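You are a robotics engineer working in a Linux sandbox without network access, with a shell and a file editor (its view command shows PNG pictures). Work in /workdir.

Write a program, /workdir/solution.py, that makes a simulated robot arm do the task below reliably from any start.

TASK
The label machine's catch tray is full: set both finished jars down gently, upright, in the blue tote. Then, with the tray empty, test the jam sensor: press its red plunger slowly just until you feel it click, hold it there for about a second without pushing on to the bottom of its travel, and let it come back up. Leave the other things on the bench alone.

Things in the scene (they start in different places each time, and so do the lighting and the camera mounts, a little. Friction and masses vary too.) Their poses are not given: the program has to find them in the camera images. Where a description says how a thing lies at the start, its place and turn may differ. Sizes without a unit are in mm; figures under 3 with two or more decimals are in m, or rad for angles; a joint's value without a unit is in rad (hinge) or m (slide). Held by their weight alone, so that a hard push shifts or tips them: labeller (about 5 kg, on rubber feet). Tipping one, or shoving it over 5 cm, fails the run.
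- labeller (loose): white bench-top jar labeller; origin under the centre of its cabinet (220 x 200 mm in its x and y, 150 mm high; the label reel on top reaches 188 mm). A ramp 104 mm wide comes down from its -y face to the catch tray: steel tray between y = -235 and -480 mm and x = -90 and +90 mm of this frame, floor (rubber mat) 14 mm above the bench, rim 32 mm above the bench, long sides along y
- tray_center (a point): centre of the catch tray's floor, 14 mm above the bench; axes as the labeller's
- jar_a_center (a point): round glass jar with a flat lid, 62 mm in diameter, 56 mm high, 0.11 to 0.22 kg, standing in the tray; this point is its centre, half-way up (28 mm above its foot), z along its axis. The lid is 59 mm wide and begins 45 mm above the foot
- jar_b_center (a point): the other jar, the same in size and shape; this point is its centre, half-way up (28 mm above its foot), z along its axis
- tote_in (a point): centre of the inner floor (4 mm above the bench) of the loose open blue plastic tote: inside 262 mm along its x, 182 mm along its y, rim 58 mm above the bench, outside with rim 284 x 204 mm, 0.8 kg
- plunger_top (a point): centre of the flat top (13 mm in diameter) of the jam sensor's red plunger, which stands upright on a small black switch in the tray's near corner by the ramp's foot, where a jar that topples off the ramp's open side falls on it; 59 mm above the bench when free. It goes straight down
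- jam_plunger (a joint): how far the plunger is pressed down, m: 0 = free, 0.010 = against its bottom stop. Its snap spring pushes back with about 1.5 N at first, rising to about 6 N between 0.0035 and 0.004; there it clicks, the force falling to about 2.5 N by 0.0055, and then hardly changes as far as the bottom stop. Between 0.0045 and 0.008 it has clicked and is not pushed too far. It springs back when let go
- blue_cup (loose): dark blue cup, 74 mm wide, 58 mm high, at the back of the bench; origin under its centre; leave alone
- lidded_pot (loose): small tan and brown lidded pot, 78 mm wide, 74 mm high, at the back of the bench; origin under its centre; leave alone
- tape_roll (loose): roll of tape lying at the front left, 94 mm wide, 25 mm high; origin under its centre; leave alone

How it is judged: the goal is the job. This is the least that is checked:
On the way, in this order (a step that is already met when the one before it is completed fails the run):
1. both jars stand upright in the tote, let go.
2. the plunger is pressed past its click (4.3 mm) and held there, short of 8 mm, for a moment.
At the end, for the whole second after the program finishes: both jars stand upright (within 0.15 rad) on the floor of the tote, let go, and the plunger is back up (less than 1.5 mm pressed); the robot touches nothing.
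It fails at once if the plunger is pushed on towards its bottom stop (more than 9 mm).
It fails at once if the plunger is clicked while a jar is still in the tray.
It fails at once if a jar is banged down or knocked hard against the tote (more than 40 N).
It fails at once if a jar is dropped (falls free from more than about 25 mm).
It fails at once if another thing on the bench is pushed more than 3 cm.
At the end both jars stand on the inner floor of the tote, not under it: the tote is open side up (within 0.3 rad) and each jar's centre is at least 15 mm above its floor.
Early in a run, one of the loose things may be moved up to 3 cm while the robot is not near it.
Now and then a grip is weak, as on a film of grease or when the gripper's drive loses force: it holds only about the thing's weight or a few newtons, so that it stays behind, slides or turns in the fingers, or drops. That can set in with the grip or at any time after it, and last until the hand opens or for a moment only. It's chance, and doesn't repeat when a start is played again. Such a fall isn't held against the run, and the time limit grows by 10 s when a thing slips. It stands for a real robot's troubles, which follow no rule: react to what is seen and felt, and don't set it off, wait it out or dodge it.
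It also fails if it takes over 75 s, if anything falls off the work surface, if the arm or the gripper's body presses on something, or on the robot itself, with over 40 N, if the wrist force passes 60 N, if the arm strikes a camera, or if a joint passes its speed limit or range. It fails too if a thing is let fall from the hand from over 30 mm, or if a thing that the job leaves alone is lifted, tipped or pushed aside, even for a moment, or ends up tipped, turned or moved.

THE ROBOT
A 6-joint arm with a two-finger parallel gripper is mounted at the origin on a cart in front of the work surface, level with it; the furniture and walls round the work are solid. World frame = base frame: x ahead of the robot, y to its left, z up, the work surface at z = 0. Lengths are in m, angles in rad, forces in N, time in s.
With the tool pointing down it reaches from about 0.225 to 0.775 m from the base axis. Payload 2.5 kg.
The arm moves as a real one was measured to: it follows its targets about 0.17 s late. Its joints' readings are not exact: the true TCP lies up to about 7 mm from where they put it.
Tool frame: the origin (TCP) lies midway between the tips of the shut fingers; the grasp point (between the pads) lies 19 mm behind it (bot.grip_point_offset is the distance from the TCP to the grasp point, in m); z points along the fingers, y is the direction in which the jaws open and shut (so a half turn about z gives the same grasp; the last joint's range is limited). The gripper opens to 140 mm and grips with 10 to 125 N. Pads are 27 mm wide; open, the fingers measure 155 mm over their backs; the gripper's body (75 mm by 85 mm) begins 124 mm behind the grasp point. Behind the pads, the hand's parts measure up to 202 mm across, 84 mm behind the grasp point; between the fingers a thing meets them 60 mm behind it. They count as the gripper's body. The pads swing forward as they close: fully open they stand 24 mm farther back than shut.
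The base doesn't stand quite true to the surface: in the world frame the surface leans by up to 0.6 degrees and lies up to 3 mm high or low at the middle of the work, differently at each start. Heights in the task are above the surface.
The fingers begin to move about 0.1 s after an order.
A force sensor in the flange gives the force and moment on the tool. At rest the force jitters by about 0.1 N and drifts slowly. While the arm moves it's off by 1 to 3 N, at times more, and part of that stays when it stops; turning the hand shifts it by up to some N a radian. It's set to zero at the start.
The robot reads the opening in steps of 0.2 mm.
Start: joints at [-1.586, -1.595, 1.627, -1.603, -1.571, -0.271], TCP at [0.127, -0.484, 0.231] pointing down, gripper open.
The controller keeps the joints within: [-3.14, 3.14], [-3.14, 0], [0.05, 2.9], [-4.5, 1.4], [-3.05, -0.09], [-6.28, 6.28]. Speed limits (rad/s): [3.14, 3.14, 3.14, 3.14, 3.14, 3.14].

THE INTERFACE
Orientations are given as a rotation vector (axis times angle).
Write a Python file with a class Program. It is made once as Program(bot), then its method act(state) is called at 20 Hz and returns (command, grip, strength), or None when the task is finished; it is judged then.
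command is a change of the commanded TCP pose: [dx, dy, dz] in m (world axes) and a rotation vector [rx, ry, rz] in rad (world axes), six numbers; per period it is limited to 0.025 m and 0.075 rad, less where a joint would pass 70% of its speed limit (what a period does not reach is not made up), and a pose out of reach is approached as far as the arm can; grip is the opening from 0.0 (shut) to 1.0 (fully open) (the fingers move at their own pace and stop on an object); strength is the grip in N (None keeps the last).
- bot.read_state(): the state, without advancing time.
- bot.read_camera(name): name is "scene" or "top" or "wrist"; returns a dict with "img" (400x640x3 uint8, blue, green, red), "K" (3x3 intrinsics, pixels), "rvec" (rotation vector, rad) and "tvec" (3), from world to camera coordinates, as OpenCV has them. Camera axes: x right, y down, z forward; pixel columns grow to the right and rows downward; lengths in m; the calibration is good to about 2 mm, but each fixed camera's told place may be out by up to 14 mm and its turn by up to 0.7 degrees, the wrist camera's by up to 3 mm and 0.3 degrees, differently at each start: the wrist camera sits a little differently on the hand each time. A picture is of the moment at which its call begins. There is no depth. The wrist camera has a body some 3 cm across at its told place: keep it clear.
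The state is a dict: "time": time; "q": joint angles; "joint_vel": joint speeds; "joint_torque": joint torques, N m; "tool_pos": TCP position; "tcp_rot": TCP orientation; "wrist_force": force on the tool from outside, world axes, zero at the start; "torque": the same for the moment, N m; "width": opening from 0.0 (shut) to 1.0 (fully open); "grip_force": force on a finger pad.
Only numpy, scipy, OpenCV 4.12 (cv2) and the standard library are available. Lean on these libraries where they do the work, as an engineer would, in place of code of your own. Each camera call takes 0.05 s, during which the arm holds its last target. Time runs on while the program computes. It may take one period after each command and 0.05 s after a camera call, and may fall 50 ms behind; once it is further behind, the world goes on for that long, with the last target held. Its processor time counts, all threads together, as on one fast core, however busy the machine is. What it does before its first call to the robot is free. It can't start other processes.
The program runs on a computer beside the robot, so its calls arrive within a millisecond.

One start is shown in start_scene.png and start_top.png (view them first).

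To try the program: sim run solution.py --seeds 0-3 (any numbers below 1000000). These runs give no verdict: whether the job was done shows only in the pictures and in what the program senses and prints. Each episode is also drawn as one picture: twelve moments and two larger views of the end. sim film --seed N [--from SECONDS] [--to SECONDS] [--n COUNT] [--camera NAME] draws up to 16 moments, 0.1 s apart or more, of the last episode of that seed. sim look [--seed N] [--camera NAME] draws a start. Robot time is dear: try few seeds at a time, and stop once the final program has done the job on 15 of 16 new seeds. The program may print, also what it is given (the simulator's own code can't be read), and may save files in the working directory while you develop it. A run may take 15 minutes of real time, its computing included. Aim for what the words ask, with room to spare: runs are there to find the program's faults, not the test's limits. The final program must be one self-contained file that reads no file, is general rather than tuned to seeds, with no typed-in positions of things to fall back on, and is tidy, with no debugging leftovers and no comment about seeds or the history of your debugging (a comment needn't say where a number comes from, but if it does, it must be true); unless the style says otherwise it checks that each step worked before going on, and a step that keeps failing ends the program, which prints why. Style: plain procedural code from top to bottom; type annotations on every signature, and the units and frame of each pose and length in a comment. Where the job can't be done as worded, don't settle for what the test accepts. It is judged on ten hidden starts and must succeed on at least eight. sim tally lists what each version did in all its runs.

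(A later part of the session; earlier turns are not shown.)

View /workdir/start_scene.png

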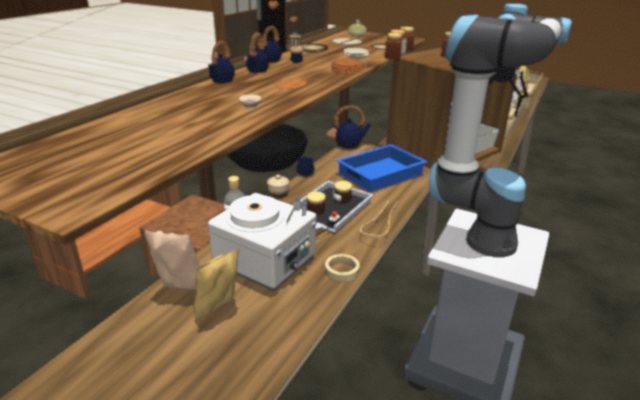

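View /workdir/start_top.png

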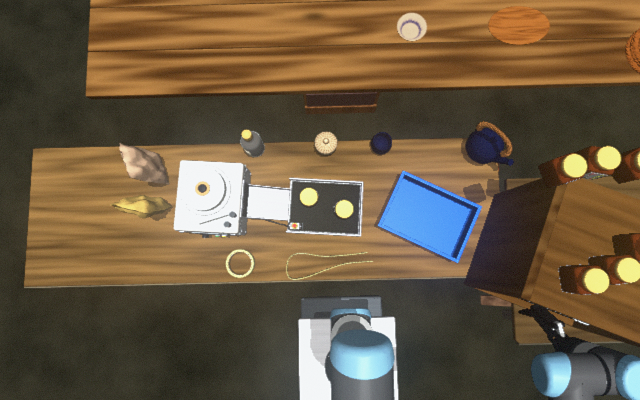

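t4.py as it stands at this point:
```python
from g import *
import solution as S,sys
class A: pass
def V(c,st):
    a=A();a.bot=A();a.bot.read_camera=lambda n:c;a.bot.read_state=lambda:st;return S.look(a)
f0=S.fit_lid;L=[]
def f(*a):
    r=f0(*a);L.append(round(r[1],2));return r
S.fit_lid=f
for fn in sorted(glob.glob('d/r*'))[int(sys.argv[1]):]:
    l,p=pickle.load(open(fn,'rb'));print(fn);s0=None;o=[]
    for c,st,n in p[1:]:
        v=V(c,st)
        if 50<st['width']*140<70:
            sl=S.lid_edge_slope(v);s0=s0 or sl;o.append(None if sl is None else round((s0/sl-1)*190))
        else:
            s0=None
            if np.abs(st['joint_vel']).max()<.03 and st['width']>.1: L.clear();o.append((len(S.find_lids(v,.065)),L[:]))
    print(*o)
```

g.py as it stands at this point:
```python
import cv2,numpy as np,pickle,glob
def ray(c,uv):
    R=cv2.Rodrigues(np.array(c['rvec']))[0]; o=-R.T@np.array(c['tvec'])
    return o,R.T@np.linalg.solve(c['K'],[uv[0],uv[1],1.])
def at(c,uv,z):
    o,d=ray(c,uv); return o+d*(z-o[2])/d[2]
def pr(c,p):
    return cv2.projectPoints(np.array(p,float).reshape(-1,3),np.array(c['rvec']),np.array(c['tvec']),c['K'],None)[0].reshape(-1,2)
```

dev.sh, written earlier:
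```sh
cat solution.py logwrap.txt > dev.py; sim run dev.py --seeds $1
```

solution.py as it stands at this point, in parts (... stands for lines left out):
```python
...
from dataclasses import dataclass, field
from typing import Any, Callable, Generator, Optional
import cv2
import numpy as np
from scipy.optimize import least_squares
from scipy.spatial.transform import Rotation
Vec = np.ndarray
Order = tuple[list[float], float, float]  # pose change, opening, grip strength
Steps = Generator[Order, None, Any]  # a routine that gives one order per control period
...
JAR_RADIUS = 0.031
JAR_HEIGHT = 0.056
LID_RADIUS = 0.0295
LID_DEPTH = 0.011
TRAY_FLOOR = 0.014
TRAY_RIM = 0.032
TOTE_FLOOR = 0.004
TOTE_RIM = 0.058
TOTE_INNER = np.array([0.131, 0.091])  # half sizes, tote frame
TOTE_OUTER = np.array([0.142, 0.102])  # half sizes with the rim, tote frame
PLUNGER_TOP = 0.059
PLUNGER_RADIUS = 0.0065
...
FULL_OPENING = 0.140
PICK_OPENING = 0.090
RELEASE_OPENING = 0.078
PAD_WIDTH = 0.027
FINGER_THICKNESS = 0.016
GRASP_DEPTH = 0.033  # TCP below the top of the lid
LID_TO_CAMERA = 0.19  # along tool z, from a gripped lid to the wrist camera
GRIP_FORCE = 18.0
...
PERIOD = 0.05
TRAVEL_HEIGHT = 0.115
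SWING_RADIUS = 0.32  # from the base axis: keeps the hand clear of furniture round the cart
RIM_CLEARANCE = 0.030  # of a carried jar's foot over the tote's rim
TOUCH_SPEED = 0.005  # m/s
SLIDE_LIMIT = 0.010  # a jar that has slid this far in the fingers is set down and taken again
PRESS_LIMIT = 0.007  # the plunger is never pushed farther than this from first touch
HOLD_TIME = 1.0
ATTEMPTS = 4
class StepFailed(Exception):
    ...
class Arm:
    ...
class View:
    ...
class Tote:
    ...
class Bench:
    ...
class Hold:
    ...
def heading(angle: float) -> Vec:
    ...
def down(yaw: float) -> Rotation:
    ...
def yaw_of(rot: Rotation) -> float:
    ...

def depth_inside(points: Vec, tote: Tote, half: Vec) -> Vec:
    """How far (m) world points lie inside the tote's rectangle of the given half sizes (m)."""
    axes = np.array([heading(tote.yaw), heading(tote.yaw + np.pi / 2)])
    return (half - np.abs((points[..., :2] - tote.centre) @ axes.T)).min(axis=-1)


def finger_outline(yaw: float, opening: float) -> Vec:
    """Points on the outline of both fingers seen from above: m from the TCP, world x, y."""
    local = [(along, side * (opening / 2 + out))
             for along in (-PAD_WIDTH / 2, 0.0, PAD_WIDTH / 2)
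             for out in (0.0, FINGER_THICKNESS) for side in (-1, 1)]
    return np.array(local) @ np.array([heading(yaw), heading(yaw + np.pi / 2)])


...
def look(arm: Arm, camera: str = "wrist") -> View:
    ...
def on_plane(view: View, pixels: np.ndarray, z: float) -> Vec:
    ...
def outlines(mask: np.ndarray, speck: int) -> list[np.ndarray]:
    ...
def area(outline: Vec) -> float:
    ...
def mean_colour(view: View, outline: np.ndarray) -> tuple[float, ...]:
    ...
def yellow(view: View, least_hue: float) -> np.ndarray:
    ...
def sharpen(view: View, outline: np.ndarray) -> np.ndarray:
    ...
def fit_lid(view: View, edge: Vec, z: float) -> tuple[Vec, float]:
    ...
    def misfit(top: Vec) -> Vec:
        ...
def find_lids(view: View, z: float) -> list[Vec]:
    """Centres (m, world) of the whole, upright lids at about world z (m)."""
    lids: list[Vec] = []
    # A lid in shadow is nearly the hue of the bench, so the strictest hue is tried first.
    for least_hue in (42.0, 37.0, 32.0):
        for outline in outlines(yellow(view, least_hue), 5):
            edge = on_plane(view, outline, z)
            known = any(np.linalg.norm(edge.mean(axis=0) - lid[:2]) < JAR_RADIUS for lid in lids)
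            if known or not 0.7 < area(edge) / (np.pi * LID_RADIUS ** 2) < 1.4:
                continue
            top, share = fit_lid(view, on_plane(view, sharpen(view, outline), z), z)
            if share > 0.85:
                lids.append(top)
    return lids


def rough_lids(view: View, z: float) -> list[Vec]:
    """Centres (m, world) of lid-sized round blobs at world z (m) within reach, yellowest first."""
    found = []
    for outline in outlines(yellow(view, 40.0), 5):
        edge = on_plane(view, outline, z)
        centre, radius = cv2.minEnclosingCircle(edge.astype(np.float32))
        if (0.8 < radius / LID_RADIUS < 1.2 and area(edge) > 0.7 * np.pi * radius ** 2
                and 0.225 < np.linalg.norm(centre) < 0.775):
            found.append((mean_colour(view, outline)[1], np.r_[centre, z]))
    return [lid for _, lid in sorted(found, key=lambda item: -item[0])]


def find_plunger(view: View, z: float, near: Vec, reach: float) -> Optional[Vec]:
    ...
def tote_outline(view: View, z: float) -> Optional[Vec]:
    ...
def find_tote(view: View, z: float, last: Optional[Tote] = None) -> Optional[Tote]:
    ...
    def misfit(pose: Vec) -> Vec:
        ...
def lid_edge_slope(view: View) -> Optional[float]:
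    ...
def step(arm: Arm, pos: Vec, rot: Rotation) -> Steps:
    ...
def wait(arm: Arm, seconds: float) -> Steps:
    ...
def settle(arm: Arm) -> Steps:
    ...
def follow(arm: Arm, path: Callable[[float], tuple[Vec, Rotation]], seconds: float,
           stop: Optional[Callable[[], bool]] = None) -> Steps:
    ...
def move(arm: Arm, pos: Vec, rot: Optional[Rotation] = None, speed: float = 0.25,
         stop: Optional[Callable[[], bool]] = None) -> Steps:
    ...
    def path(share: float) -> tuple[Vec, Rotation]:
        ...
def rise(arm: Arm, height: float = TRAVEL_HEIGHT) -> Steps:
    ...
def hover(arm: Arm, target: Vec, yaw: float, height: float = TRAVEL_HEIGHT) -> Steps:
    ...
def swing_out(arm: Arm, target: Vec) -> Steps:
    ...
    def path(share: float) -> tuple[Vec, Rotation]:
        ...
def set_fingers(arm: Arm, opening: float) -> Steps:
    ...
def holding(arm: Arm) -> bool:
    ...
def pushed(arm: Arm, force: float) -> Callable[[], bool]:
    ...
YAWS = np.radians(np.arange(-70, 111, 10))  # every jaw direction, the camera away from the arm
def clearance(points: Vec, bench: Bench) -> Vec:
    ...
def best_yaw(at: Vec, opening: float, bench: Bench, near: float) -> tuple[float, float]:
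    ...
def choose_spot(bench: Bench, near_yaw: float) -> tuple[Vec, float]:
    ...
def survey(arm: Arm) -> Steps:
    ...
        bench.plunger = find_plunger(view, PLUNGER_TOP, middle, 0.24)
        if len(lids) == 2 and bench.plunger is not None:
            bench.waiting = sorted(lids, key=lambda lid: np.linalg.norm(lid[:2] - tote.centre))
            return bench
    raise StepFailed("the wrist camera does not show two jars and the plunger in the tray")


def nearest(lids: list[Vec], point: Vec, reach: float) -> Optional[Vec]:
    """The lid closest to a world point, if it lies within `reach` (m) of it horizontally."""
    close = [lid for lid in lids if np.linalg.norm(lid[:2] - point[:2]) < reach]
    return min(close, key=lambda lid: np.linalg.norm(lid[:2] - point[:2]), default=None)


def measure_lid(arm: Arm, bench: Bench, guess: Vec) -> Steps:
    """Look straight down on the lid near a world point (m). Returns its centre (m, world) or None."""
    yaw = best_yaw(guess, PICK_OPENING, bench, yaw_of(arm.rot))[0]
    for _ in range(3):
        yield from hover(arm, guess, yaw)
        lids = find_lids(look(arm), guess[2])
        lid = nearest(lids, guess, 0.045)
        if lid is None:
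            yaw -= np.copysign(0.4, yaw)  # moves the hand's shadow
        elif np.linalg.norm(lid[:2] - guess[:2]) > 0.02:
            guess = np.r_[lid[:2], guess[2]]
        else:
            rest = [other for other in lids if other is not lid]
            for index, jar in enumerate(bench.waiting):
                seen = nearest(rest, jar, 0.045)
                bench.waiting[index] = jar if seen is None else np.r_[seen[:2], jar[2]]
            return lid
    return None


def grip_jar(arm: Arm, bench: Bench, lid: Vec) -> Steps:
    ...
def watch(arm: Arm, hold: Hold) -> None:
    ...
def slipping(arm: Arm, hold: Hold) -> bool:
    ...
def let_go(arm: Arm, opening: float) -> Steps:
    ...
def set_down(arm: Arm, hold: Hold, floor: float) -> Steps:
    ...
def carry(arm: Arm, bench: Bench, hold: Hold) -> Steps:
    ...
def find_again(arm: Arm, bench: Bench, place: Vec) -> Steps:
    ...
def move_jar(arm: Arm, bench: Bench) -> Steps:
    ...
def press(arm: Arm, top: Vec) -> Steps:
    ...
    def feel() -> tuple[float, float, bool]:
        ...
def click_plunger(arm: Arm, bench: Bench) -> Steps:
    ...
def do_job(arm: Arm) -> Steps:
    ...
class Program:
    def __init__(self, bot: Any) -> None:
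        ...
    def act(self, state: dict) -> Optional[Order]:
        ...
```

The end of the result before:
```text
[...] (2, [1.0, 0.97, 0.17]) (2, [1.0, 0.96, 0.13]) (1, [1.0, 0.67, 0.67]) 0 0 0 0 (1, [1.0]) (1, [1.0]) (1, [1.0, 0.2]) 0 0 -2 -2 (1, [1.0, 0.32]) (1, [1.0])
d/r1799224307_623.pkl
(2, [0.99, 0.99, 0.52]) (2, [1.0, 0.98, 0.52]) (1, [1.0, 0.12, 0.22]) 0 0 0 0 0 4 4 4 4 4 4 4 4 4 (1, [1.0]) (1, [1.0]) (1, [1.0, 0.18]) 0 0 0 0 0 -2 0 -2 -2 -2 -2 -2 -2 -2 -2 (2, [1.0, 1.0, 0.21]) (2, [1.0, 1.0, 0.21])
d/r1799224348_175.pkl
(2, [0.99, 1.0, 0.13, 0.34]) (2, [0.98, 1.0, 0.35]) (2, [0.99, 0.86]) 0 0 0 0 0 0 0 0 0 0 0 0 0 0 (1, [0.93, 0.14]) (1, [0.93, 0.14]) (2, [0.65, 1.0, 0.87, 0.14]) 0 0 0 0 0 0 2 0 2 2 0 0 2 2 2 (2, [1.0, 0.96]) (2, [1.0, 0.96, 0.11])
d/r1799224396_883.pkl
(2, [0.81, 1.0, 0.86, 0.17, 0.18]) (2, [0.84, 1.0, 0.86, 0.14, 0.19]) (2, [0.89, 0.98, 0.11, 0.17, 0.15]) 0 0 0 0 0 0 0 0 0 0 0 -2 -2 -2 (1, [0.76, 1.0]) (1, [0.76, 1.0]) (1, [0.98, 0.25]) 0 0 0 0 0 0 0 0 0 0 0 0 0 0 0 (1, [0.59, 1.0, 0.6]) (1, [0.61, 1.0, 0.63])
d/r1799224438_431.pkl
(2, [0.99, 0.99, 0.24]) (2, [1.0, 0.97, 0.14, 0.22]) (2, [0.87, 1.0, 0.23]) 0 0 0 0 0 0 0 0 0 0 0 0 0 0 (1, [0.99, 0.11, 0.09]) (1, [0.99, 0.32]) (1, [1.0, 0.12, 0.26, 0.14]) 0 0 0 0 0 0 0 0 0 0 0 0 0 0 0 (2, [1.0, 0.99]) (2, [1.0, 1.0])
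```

```bash
cd /workdir; python3 - <<'E'
s=open('solution.py').read()
i=s.index('    lids: list[Vec] = []');j=s.index('def rough_lids')
s=s[:i]+'''    fits = []
    # A lid in shadow is nearly the hue of the bench: try several limits and keep the best fits.
    for least_hue in (42.0, 37.0, 32.0):
        for outline in outlines(yellow(view, least_hue), 5):
            if 0.7 < area(on_plane(view, outline, z)) / (np.pi * LID_RADIUS ** 2) < 1.4:
                fits.append(fit_lid(view, on_plane(view, sharpen(view, outline), z), z))
    lids: list[Vec] = []
    for top, share in sorted(fits, key=lambda fit: -fit[1]):
        if share > 0.75 and nearest(lids, top, JAR_RADIUS) is None:
            lids.append(top)
    return lids


'''+s[j:]
i=s.index('def nearest');j=s.index('def measure_lid');n=s[i:j];s=s[:i]+s[j:]
s=s.replace('def finger_outline',n+'def finger_outline')
open('solution.py','w').write(s)
E
python3 t4.py -2; sh dev.sh 100-105 | cut -c1-210 | grep -v 'tote [0-9]'
```

```text
d/r1799224396_883.pkl
(2, [0.81, 1.0, 0.86, 1.0, 0.17, 0.18, 0.86, 1.0]) (2, [0.84, 1.0, 0.86, 1.0, 0.14, 0.19, 0.86, 1.0]) (2, [0.89, 0.98, 0.11, 0.89, 0.98, 0.17, 0.15]) 0 0 0 0 0 0 0 0 0 0 0 -2 -2 -2 (1, [0.76, 1.0, 1.0]) (1, [0.76, 1.0, 1.0]) (1, [0.98, 0.98, 0.25]) 0 0 0 0 0 0 0 0 0 0 0 0 0 0 0 (1, [0.59, 1.0, 0.6, 1.0]) (1, [0.61, 1.0, 0.63, 1.0])
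d/r1799224438_431.pkl
(2, [0.99, 0.99, 0.98, 0.99, 0.98, 0.99, 0.24]) (2, [1.0, 0.97, 0.98, 0.97, 0.14, 0.98, 0.97, 0.22]) (2, [0.87, 1.0, 0.81, 1.0, 0.83, 1.0, 0.23]) 0 0 0 0 0 0 0 0 0 0 0 0 0 0 (1, [0.99, 0.99, 0.11, 0.99, 0.09]) (1, [0.99, 1.0, 0.99, 0.32]) (1, [1.0, 1.0, 0.12, 1.0, 0.26, 0.14]) 0 0 0 0 0 0 0 0 0 0 0 0 0 0 0 (2, [1.0, 0.99, 1.0, 0.99, 1.0]) (2, [1.0, 1.0, 1.0, 1.0, 1.0])
seed 100: ran (40.35 s)
  peaks (forces smoothed over 0.04 s; joint_speed as a share of its limit): {'wrist_N': 6.37, 'joint_speed': 0.4}
  printed:
    /workdir/d/r1799224563_372.pkl
    lid [4.90369141e-01 2.16134585e-04 7.05252985e-02] [4.90914630e-01 2.98103514e-04 6.73659669e-02]
    down 13.7 [ 0.59644002 -0.18838958  0.0278343 ] 0.00030900142919692945 Hold(foot=np.float64(0.023), slope=0.2589078903850355, slid=8.881492135914826e-06, next_look=13.35)
    left [ 0.59372147 -0.18951507  0.05343039]
    lid [0.53261873 0.08453559 0.07062067] [0.53380318 0.08732889 0.06579629]
    down 26.85 [ 0.51639853 -0.18241579  0.02775663] 0.00013595667179661965 Hold(foot=np.float64(0.023), slope=0.256297972630239, slid=0.0038023066762383206, next_look=26.599999999999998)
    left [ 0.51380244 -0.18001501  0.05165316]
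    plunger [0.46047867 0.16624947 0.05962067] [0.46035224 0.16692238 0.059     ]
    press 37.05 touch 0.0035359512531217066 click 0.0048693676834842825 hold 0.006042709154928098 5.8757609408845575
    Done: both jars are in the tote and the jam sensor clicked.
seed 101: ran (41.16 s, 0.06 s of it while the program computed)
  peaks (forces smoothed over 0.04 s; joint_speed as a share of its limit): {'wrist_N': 6.7, 'joint_speed': 0.4}
  printed:
    /workdir/d/r1799224563_173.pkl
    lid [ 0.53000923 -0.02940066  0.07024572] [ 0.53051763 -0.03124903  0.06652655]
    down 13.5 [ 0.46973989 -0.23711482  0.02755579] 0.00031006301171524094 Hold(foot=np.float64(0.023), slope=0.2615251950854875, slid=1.1361706286526773e-05, next_look=13.25)
    left [ 0.46743598 -0.2377061   0.05359975]
    lid [0.54505151 0.09858147 0.07030523] [0.545033   0.10625249 0.06712485]
    down 26.85 [ 0.38578689 -0.22662056  0.02676099] -0.0005442422791588301 Hold(foot=np.float64(0.023), slope=0.26151307153438486, slid=0.0019165010064537769, next_look=26.55)
    left [ 0.38351247 -0.22470402  0.05197463]
    plunger [0.458424   0.15655102 0.05930523] [0.45790474 0.15530765 0.059     ]
    press 37.7 touch 0.001038281643594742 click 0.005066606435023532 hold 0.006219167188847921 5.7253581234764015
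    Done: both jars are in the tote and the jam sensor clicked.
seed 102: ran (40.7 s, 0.05 s of it while the program computed)
  peaks (forces smoothed over 0.04 s; joint_speed as a share of its limit): {'wrist_N': 8.8, 'joint_speed': 0.51}
  printed:
    /workdir/d/r1799224563_101.pkl
    lid [ 0.58772257 -0.02686786  0.06796645] [ 0.58824439 -0.02701584  0.06682507]
    down 14.6 [ 0.50222919 -0.22616439  0.02376807] -0.001198373848288371 Hold(foot=np.float64(0.023), slope=0.25891240615982486, slid=1.4407516781232976e-05, next_look=14.35)
    left [ 0.50069555 -0.2282854   0.0493381 ]
    lid [0.53270661 0.06457392 0.06800291] [0.53317978 0.06492259 0.06664652]
    down 27.3 [ 0.40294919 -0.23588673  0.0227626 ] -0.00224030677765096 Hold(foot=np.float64(0.023), slope=0.2537055486670662, slid=2.958876482076045e-05, next_look=27.05)
    left [ 0.40089165 -0.2362777   0.04777833]
    plunger [0.4901592  0.14232896 0.05700291] [0.49017528 0.1413835  0.059     ]
    press 37.35 touch 0.005052360133060103 click 0.004965274143041716 hold 0.006115291100896175 5.941492193813931
    Done: both jars are in the tote and the jam sensor clicked.
seed 103: ran (44.88 s, 0.08 s of it while the program computed)
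  peaks (forces smoothed over 0.04 s; joint_speed as a share of its limit): {'wrist_N': 6.21, 'joint_speed': 0.58}
  printed:
    /workdir/d/r1799224563_110.pkl
    lid [ 0.49075012 -0.00894103  0.06856986] [ 0.49078393 -0.0124162   0.06429616]
    down 18.55 [ 0.40686743 -0.21056303  0.02517531] -0.00039454783443164214 Hold(foot=np.float64(0.023), slope=0.2562939327860696, slid=0.01262208676358516, next_look=18.3)
    left [ 0.40244156 -0.21029433  0.0469559 ]
    lid [0.52335459 0.08232386 0.0675306 ] [0.52366454 0.08592158 0.06634805]
    down 31.3 [ 0.494178   -0.20341388  0.0241924 ] -0.000338207832875052 Hold(foot=np.float64(0.023), slope=0.2693455036660513, slid=0.0018237198973880997, next_look=31.05)
    left [ 0.49056265 -0.20372091  0.0493191 ]
    plunger [0.45279435 0.1617423  0.0565306 ] [0.45268369 0.16097097 0.059     ]
    press 41.5 touch 0.004046179333773749 click 0.004990563051773235 hold 0.00613703984166096 5.81868043748294
    Done: both jars are in the tote and the jam sensor clicked.
seed 104: ran (21.05 s)
  peaks (forces smoothed over 0.04 s; joint_speed as a share of its limit): {'wrist_N': 5.04, 'joint_speed': 0.48}
  printed:
    /workdir/d/r1799224616_901.pkl
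    lid [ 0.53289879 -0.01189551  0.07141388] [ 0.53266661 -0.01323547  0.07001646]
    down 16.5 [ 0.59781786 -0.25490161  0.02775469] -0.0006591917510824653 Hold(foot=np.float64(0.023), slope=0.2562642195446757, slid=0.0038494639922027683, next_look=16.25)
    left None
    Stopped: a jar that left the hand is not to be seen upright.
seed 105: ran (33.05 s)
  peaks (forces smoothed over 0.04 s; joint_speed as a share of its limit): {'wrist_N': 8.81, 'joint_speed': 0.51}
  printed:
    /workdir/d/r1799224621_77.pkl
    lid [ 0.58061848 -0.03882725  0.07504053] [ 0.5810275  -0.04071871  0.0713233 ]
    down 13.75 [ 0.55715385 -0.21983373  0.03252384] 0.0004833100527251912 Hold(foot=np.float64(0.023), slope=0.2615682230868026, slid=4.804673643824975e-05, next_look=13.45)
    left [ 0.55760555 -0.22382243  0.05692613]
    lid [0.57996394 0.08314083 0.07495022] [0.57878153 0.0864531  0.07354473]
    down 25.75 [ 0.46648166 -0.2243914   0.03210765] 0.0001574219813033264 Hold(foot=np.float64(0.023), slope=0.25894544179019024, slid=2.9931754962571055e-05, next_look=25.5)
    left [ 0.46599472 -0.22767393  0.05664547]
    plunger None [0.49639835 0.12927928 0.059     ]
    plunger None [0.49639835 0.12927928 0.059     ]
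    plunger None [0.49639835 0.12927928 0.059     ]
    plunger None [0.49639835 0.12927928 0.059     ]
    Stopped: the plunger was not felt to click and come back up.
seed 100 drawn, picture: /workdir/pics/film_14_100.png
seed 101 drawn, picture: /workdir/pics/film_14_101.png
seed 102 drawn, picture: /workdir/pics/film_14_102.png
seed 103 drawn, picture: /workdir/pics/film_14_103.png
seed 104 drawn, picture: /workdir/pics/film_14_104.png
seed 105 drawn, picture: /workdir/pics/film_14_105.png
6 run
```

```bash
cd /workdir; cat > w.py <<'E'
import sys,pickle,numpy as np,cv2,glob
im=[]
for a in sys.argv[1:]:
    f,ts=a.split('@');l,p=pickle.load(open(glob.glob(f'd/r*{f}.pkl')[0],'rb'))
    for t in ts.split(','):
        c,s,n=min(p,key=lambda x:abs(x[1]['time']-float(t)))
        im.append(cv2.putText(c['img'].copy(),f"{f} {s['time']:.1f}",(5,25),0,.8,(0,255,0),2))
while len(im)%3: im.append(im[0]*0)
cv2.imwrite('m.png',np.vstack([np.hstack(im[i:i+3]) for i in range(0,len(im),3)]))
E
python3 w.py 616_901@7,11,15,17.8,19.5,21 621_77@3.5,29,31 563_110@7,11,17; python3 t4.py -6
```

View /workdir/m.png

```text
d/r1799224563_101.pkl
(2, [0.99, 0.98, 0.98, 0.95, 0.98, 0.92]) (2, [0.98, 0.97, 0.98, 0.94, 0.98, 0.94]) (2, [0.83, 1.0, 0.83, 1.0, 0.84, 1.0]) 0 0 0 0 2 2 0 0 2 2 2 0 2 0 2 2 0 2 0 0 0 2 0 2 0 0 (1, [1.0, 1.0, 1.0]) (1, [1.0, 1.0, 1.0]) (1, [1.0, 1.0, 1.0]) 0 0 0 0 0 0 0 0 0 0 0 0 0 0 0 0 0 0 0 0 0 0 0 0 0 0 0 (2, [1.0, 0.96, 0.99, 0.96, 0.99, 0.96, 0.12]) (2, [1.0, 0.96, 1.0, 0.96, 1.0, 0.96, 0.1])
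d/r1799224563_110.pkl
(2, [0.78, 1.0, 0.97, 0.96, 0.13, 0.97, 0.96]) (2, [0.75, 1.0, 0.94, 0.96, 0.23, 0.96, 0.96]) (2, [0.87, 1.0, 0.87, 0.15, 1.0]) 0 0 0 0 0 -2 -6 -11 -11 -11 -9 -11 -11 -11 -11 -13 -11 -13 -11 -11 -11 -11 -11 -11 -11 -11 -11 -11 -11 -13 -11 -11 -13 -11 -13 -13 -11 -11 -11 -13 -13 -13 -13 -13 -13 (1, [0.86, 0.26, 0.88, 0.25]) (1, [0.86, 0.23, 0.9, 0.19]) (1, [1.0, 1.0, 1.0]) 0 0 0 0 0 0 -2 -2 -2 -2 -2 -2 -2 0 -2 -2 -2 -2 -2 -2 -2 -2 -2 -2 -2 -2 -2 (2, [0.91, 0.64, 0.23, 1.0, 0.9]) (2, [0.9, 0.65, 0.15, 1.0, 0.9])
d/r1799224563_173.pkl
(2, [0.94, 0.99, 0.92, 0.97, 0.13, 0.92, 0.97, 0.17]) (2, [0.9, 0.99, 0.9, 0.97, 0.07, 0.9, 0.97, 0.16]) (2, [1.0, 0.9, 1.0, 0.8, 1.0, 0.8]) 0 0 0 0 0 0 2 2 2 2 0 2 2 0 0 0 0 0 0 0 0 0 0 0 (1, [0.98, 0.98]) (1, [0.98, 0.23, 0.98]) (1, [0.42, 1.0, 0.48, 1.0, 0.48, 0.15, 1.0]) 0 0 0 0 0 0 2 2 2 4 2 2 2 2 2 2 2 2 2 2 2 2 2 2 2 2 2 2 (2, [0.91, 0.98, 0.91, 0.98, 0.92]) (2, [0.91, 0.97, 0.91, 0.98, 0.91])
d/r1799224563_372.pkl
(2, [1.0, 1.0, 0.94, 1.0, 0.18, 0.94, 1.0]) (2, [1.0, 1.0, 0.94, 1.0, 0.21, 0.95, 1.0]) (1, [1.0, 1.0, 1.0]) 0 0 0 0 0 0 -2 -2 -2 -2 -2 0 0 0 0 0 0 0 0 0 0 0 0 (1, [1.0, 1.0, 1.0]) (1, [1.0, 1.0, 1.0]) (1, [1.0, 1.0, 0.46, 0.99]) 0 0 0 0 0 0 -4 -4 -4 -4 -4 -4 -4 -2 -4 -4 -4 -4 -4 -4 -2 -4 -4 -4 -4 -4 -4 -4 -4 -4 (2, [1.0, 1.0, 0.95, 1.0]) (2, [1.0, 1.0, 0.95, 1.0])
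d/r1799224616_901.pkl
(2, [1.0, 1.0, 0.96, 0.98, 0.22, 0.97, 0.98, 0.3]) (2, [0.96, 0.99, 0.96, 0.99, 0.97, 0.97, 0.25]) (2, [0.74, 1.0, 0.83, 1.0, 0.84, 1.0, 0.2, 0.19]) 0 0 0 2 0 0 -4 -4 -4 -4 -4 -4 -4 -4 -4 -4 -4 -4 -4 -4 -4 -4 -4 -4 -4 -4 -4 -4 -4 -4 -4 -4 (0, []) (0, [0.25, 0.32]) (0, [0.31, 0.18, 0.31, 0.16, 0.31])
d/r1799224621_77.pkl
(2, [1.0, 0.95, 1.0, 0.95, 1.0, 0.95]) (2, [1.0, 0.97, 1.0, 0.96, 0.11, 0.34, 1.0, 0.96]) (2, [0.9, 1.0, 0.81, 1.0, 0.13, 0.25, 0.81, 1.0]) 0 0 -2 0 0 0 0 0 0 0 0 0 0 0 0 0 0 0 0 0 0 0 0 (1, [1.0, 0.16, 1.0, 0.22]) (1, [1.0, 0.13, 1.0, 0.16]) (1, [1.0, 1.0, 0.29, 1.0]) 0 0 0 0 0 2 2 2 2 2 0 0 0 0 0 0 0 0 0 2 0 0 0 0 (2, [1.0, 1.0, 1.0, 0.16, 1.0, 1.0, 0.1, 0.16]) (2, [1.0, 1.0, 1.0, 0.09, 1.0, 1.0, 0.08, 0.15])
```

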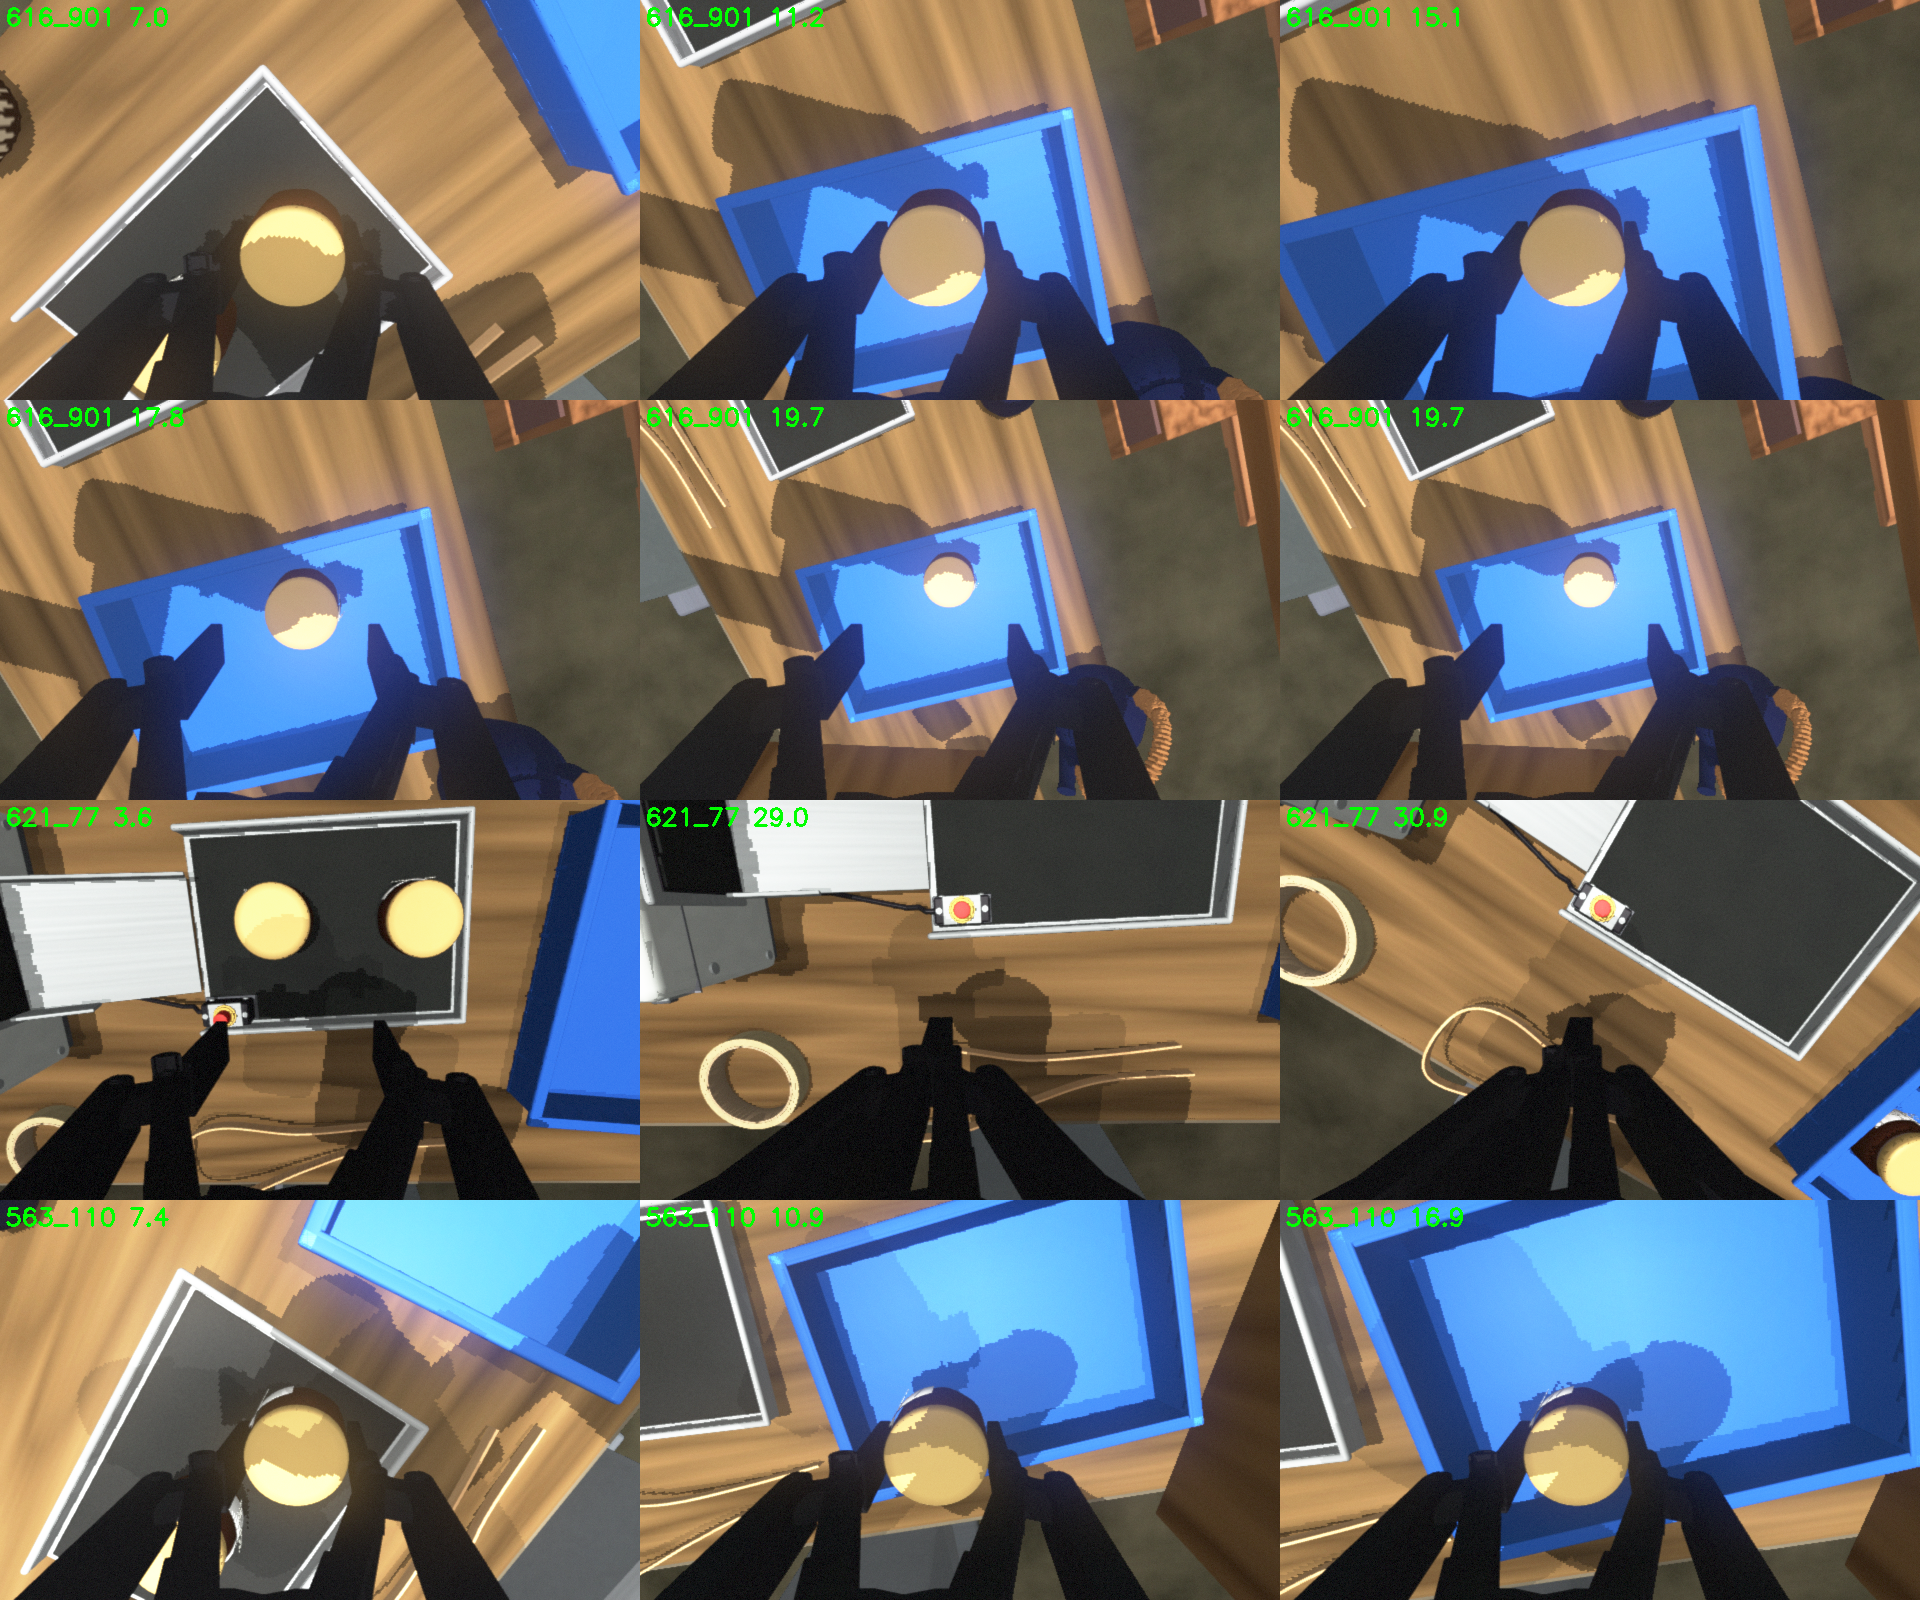

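```bash
cd /workdir; cat > t5.py <<'E'
from g import *
import solution as S
np.set_printoptions(linewidth=220)
class A: pass
def V(c,st):
    a=A();a.bot=A();a.bot.read_camera=lambda n:c;a.bot.read_state=lambda:st;return S.look(a)
def get(f,t):
    l,p=pickle.load(open(glob.glob(f'd/r*{f}.pkl')[0],'rb'));return min(p,key=lambda x:abs(x[1]['time']-t))
if __name__=="__main__":
  for f,t in (('563_110',7.4),('563_110',10.9),('563_110',16.9),('616_901',7),('616_901',11),('147_538',6.5),('147_538',9.1),('438_431',7.5),('438_431',11)):
    c,s,n=get(f,t);print(f,t,c['img'][194:216,295,2])
  c,s,n=get('621_77',29);v=V(c,s);print(c['img'][109,308:336].T,v.hsv[109,308:336].T.round(2))
  c,s,n=get('616_901',17.8);print(c['img'][165:255:4,302].T)
E
python3 t5.py
```

```text
563_110 7.4 [ 68  70  74  75  76  77  80  77  79  82 104 145 163 179 195 212 228 241 243 244 244 244]
563_110 10.9 [ 57  60  62  62  61  62  59  60  64  66  83 115 127 135 145 153 164 176 175 174 175 172]
563_110 16.9 [ 58  57  56  57  59  58  63  59  62  66  81 112 126 132 142 153 163 171 173 171 174 170]
616_901 7 [ 98 101 101 102 107 108 114 108 115 118 126 161 197 203 237 249 253 255 255 255 255 255]
616_901 11 [ 65  63  67  67  69  66  68  69  71  71  87 136 166 170 174 180 186 193 199 196 197 196]
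147_538 6.5 [ 44  48  48  47  48  54  47  43  46  45  92 134 159 175 196 223 239 247 248 249 249 250]
147_538 9.1 [ 49  52  51  55  60  50  52  65  63  63 113 157 180 198 222 238 248 252 252 252 252 252]
438_431 7.5 [ 64  69  68  74  74  80  82  83  87  92 129 187 217 236 247 253 255 255 255 255 255 255]
438_431 11 [ 65  66  67  68  73  75  78  81  81  87 121 192 221 234 245 251 254 254 254 254 254 254]
[[225 155 134 145 138  87  99 113 120 116 122 119 118 120 116 118 112 115 109 107 104  88  92 146 142  99 132 122]
 [242 248 242 250 247 147 110 121 130 125 128 126 126 128 126 127 119 121 118 116 111 108 168 250 248 195 239 164]
 [243 252 249 253 253 241 253 253 254 253 253 253 253 253 253 253 253 253 253 253 253 252 233 253 252 219 249 175]] [[57.72 57.03 57.24 57.5  48.21 27.47 10.47  4.01  3.76  3.6   3.22  3.38  3.65  3.7   3.72  3.55  3.21  3.24  3.65  3.65  4.45 12.16 30.27 50.41 55.03 51.93 52.04 53.23]
 [ 0.13  0.32  0.43  0.44  0.48  0.57  0.59  0.56  0.54  0.53  0.53  0.53  0.53  0.53  0.53  0.54  0.55  0.55  0.56  0.58  0.6   0.63  0.58  0.48  0.46  0.49  0.43  0.25]
 [ 0.97  0.98  0.99  0.99  0.98  0.98  0.98  0.99  0.99  0.99  0.99  0.99  0.99  0.99  0.99  0.99  0.99  0.99  0.99  0.99  0.99  0.97  0.94  0.97  0.95  0.91  0.88  0.8 ]]
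[[189  96  91 116 128 126 130 130 129 129 133 134 135 162 204 203 204 209 214 210 205 223 254]
 [100  59  59 133 162 160 161 162 164 163 164 164 164 219 253 253 253 253 253 253 251 203 178]
 [ 63  69  70 158 193 189 192 192 193 193 194 196 196 243 255 255 255 255 255 255 255 213 113]]
```

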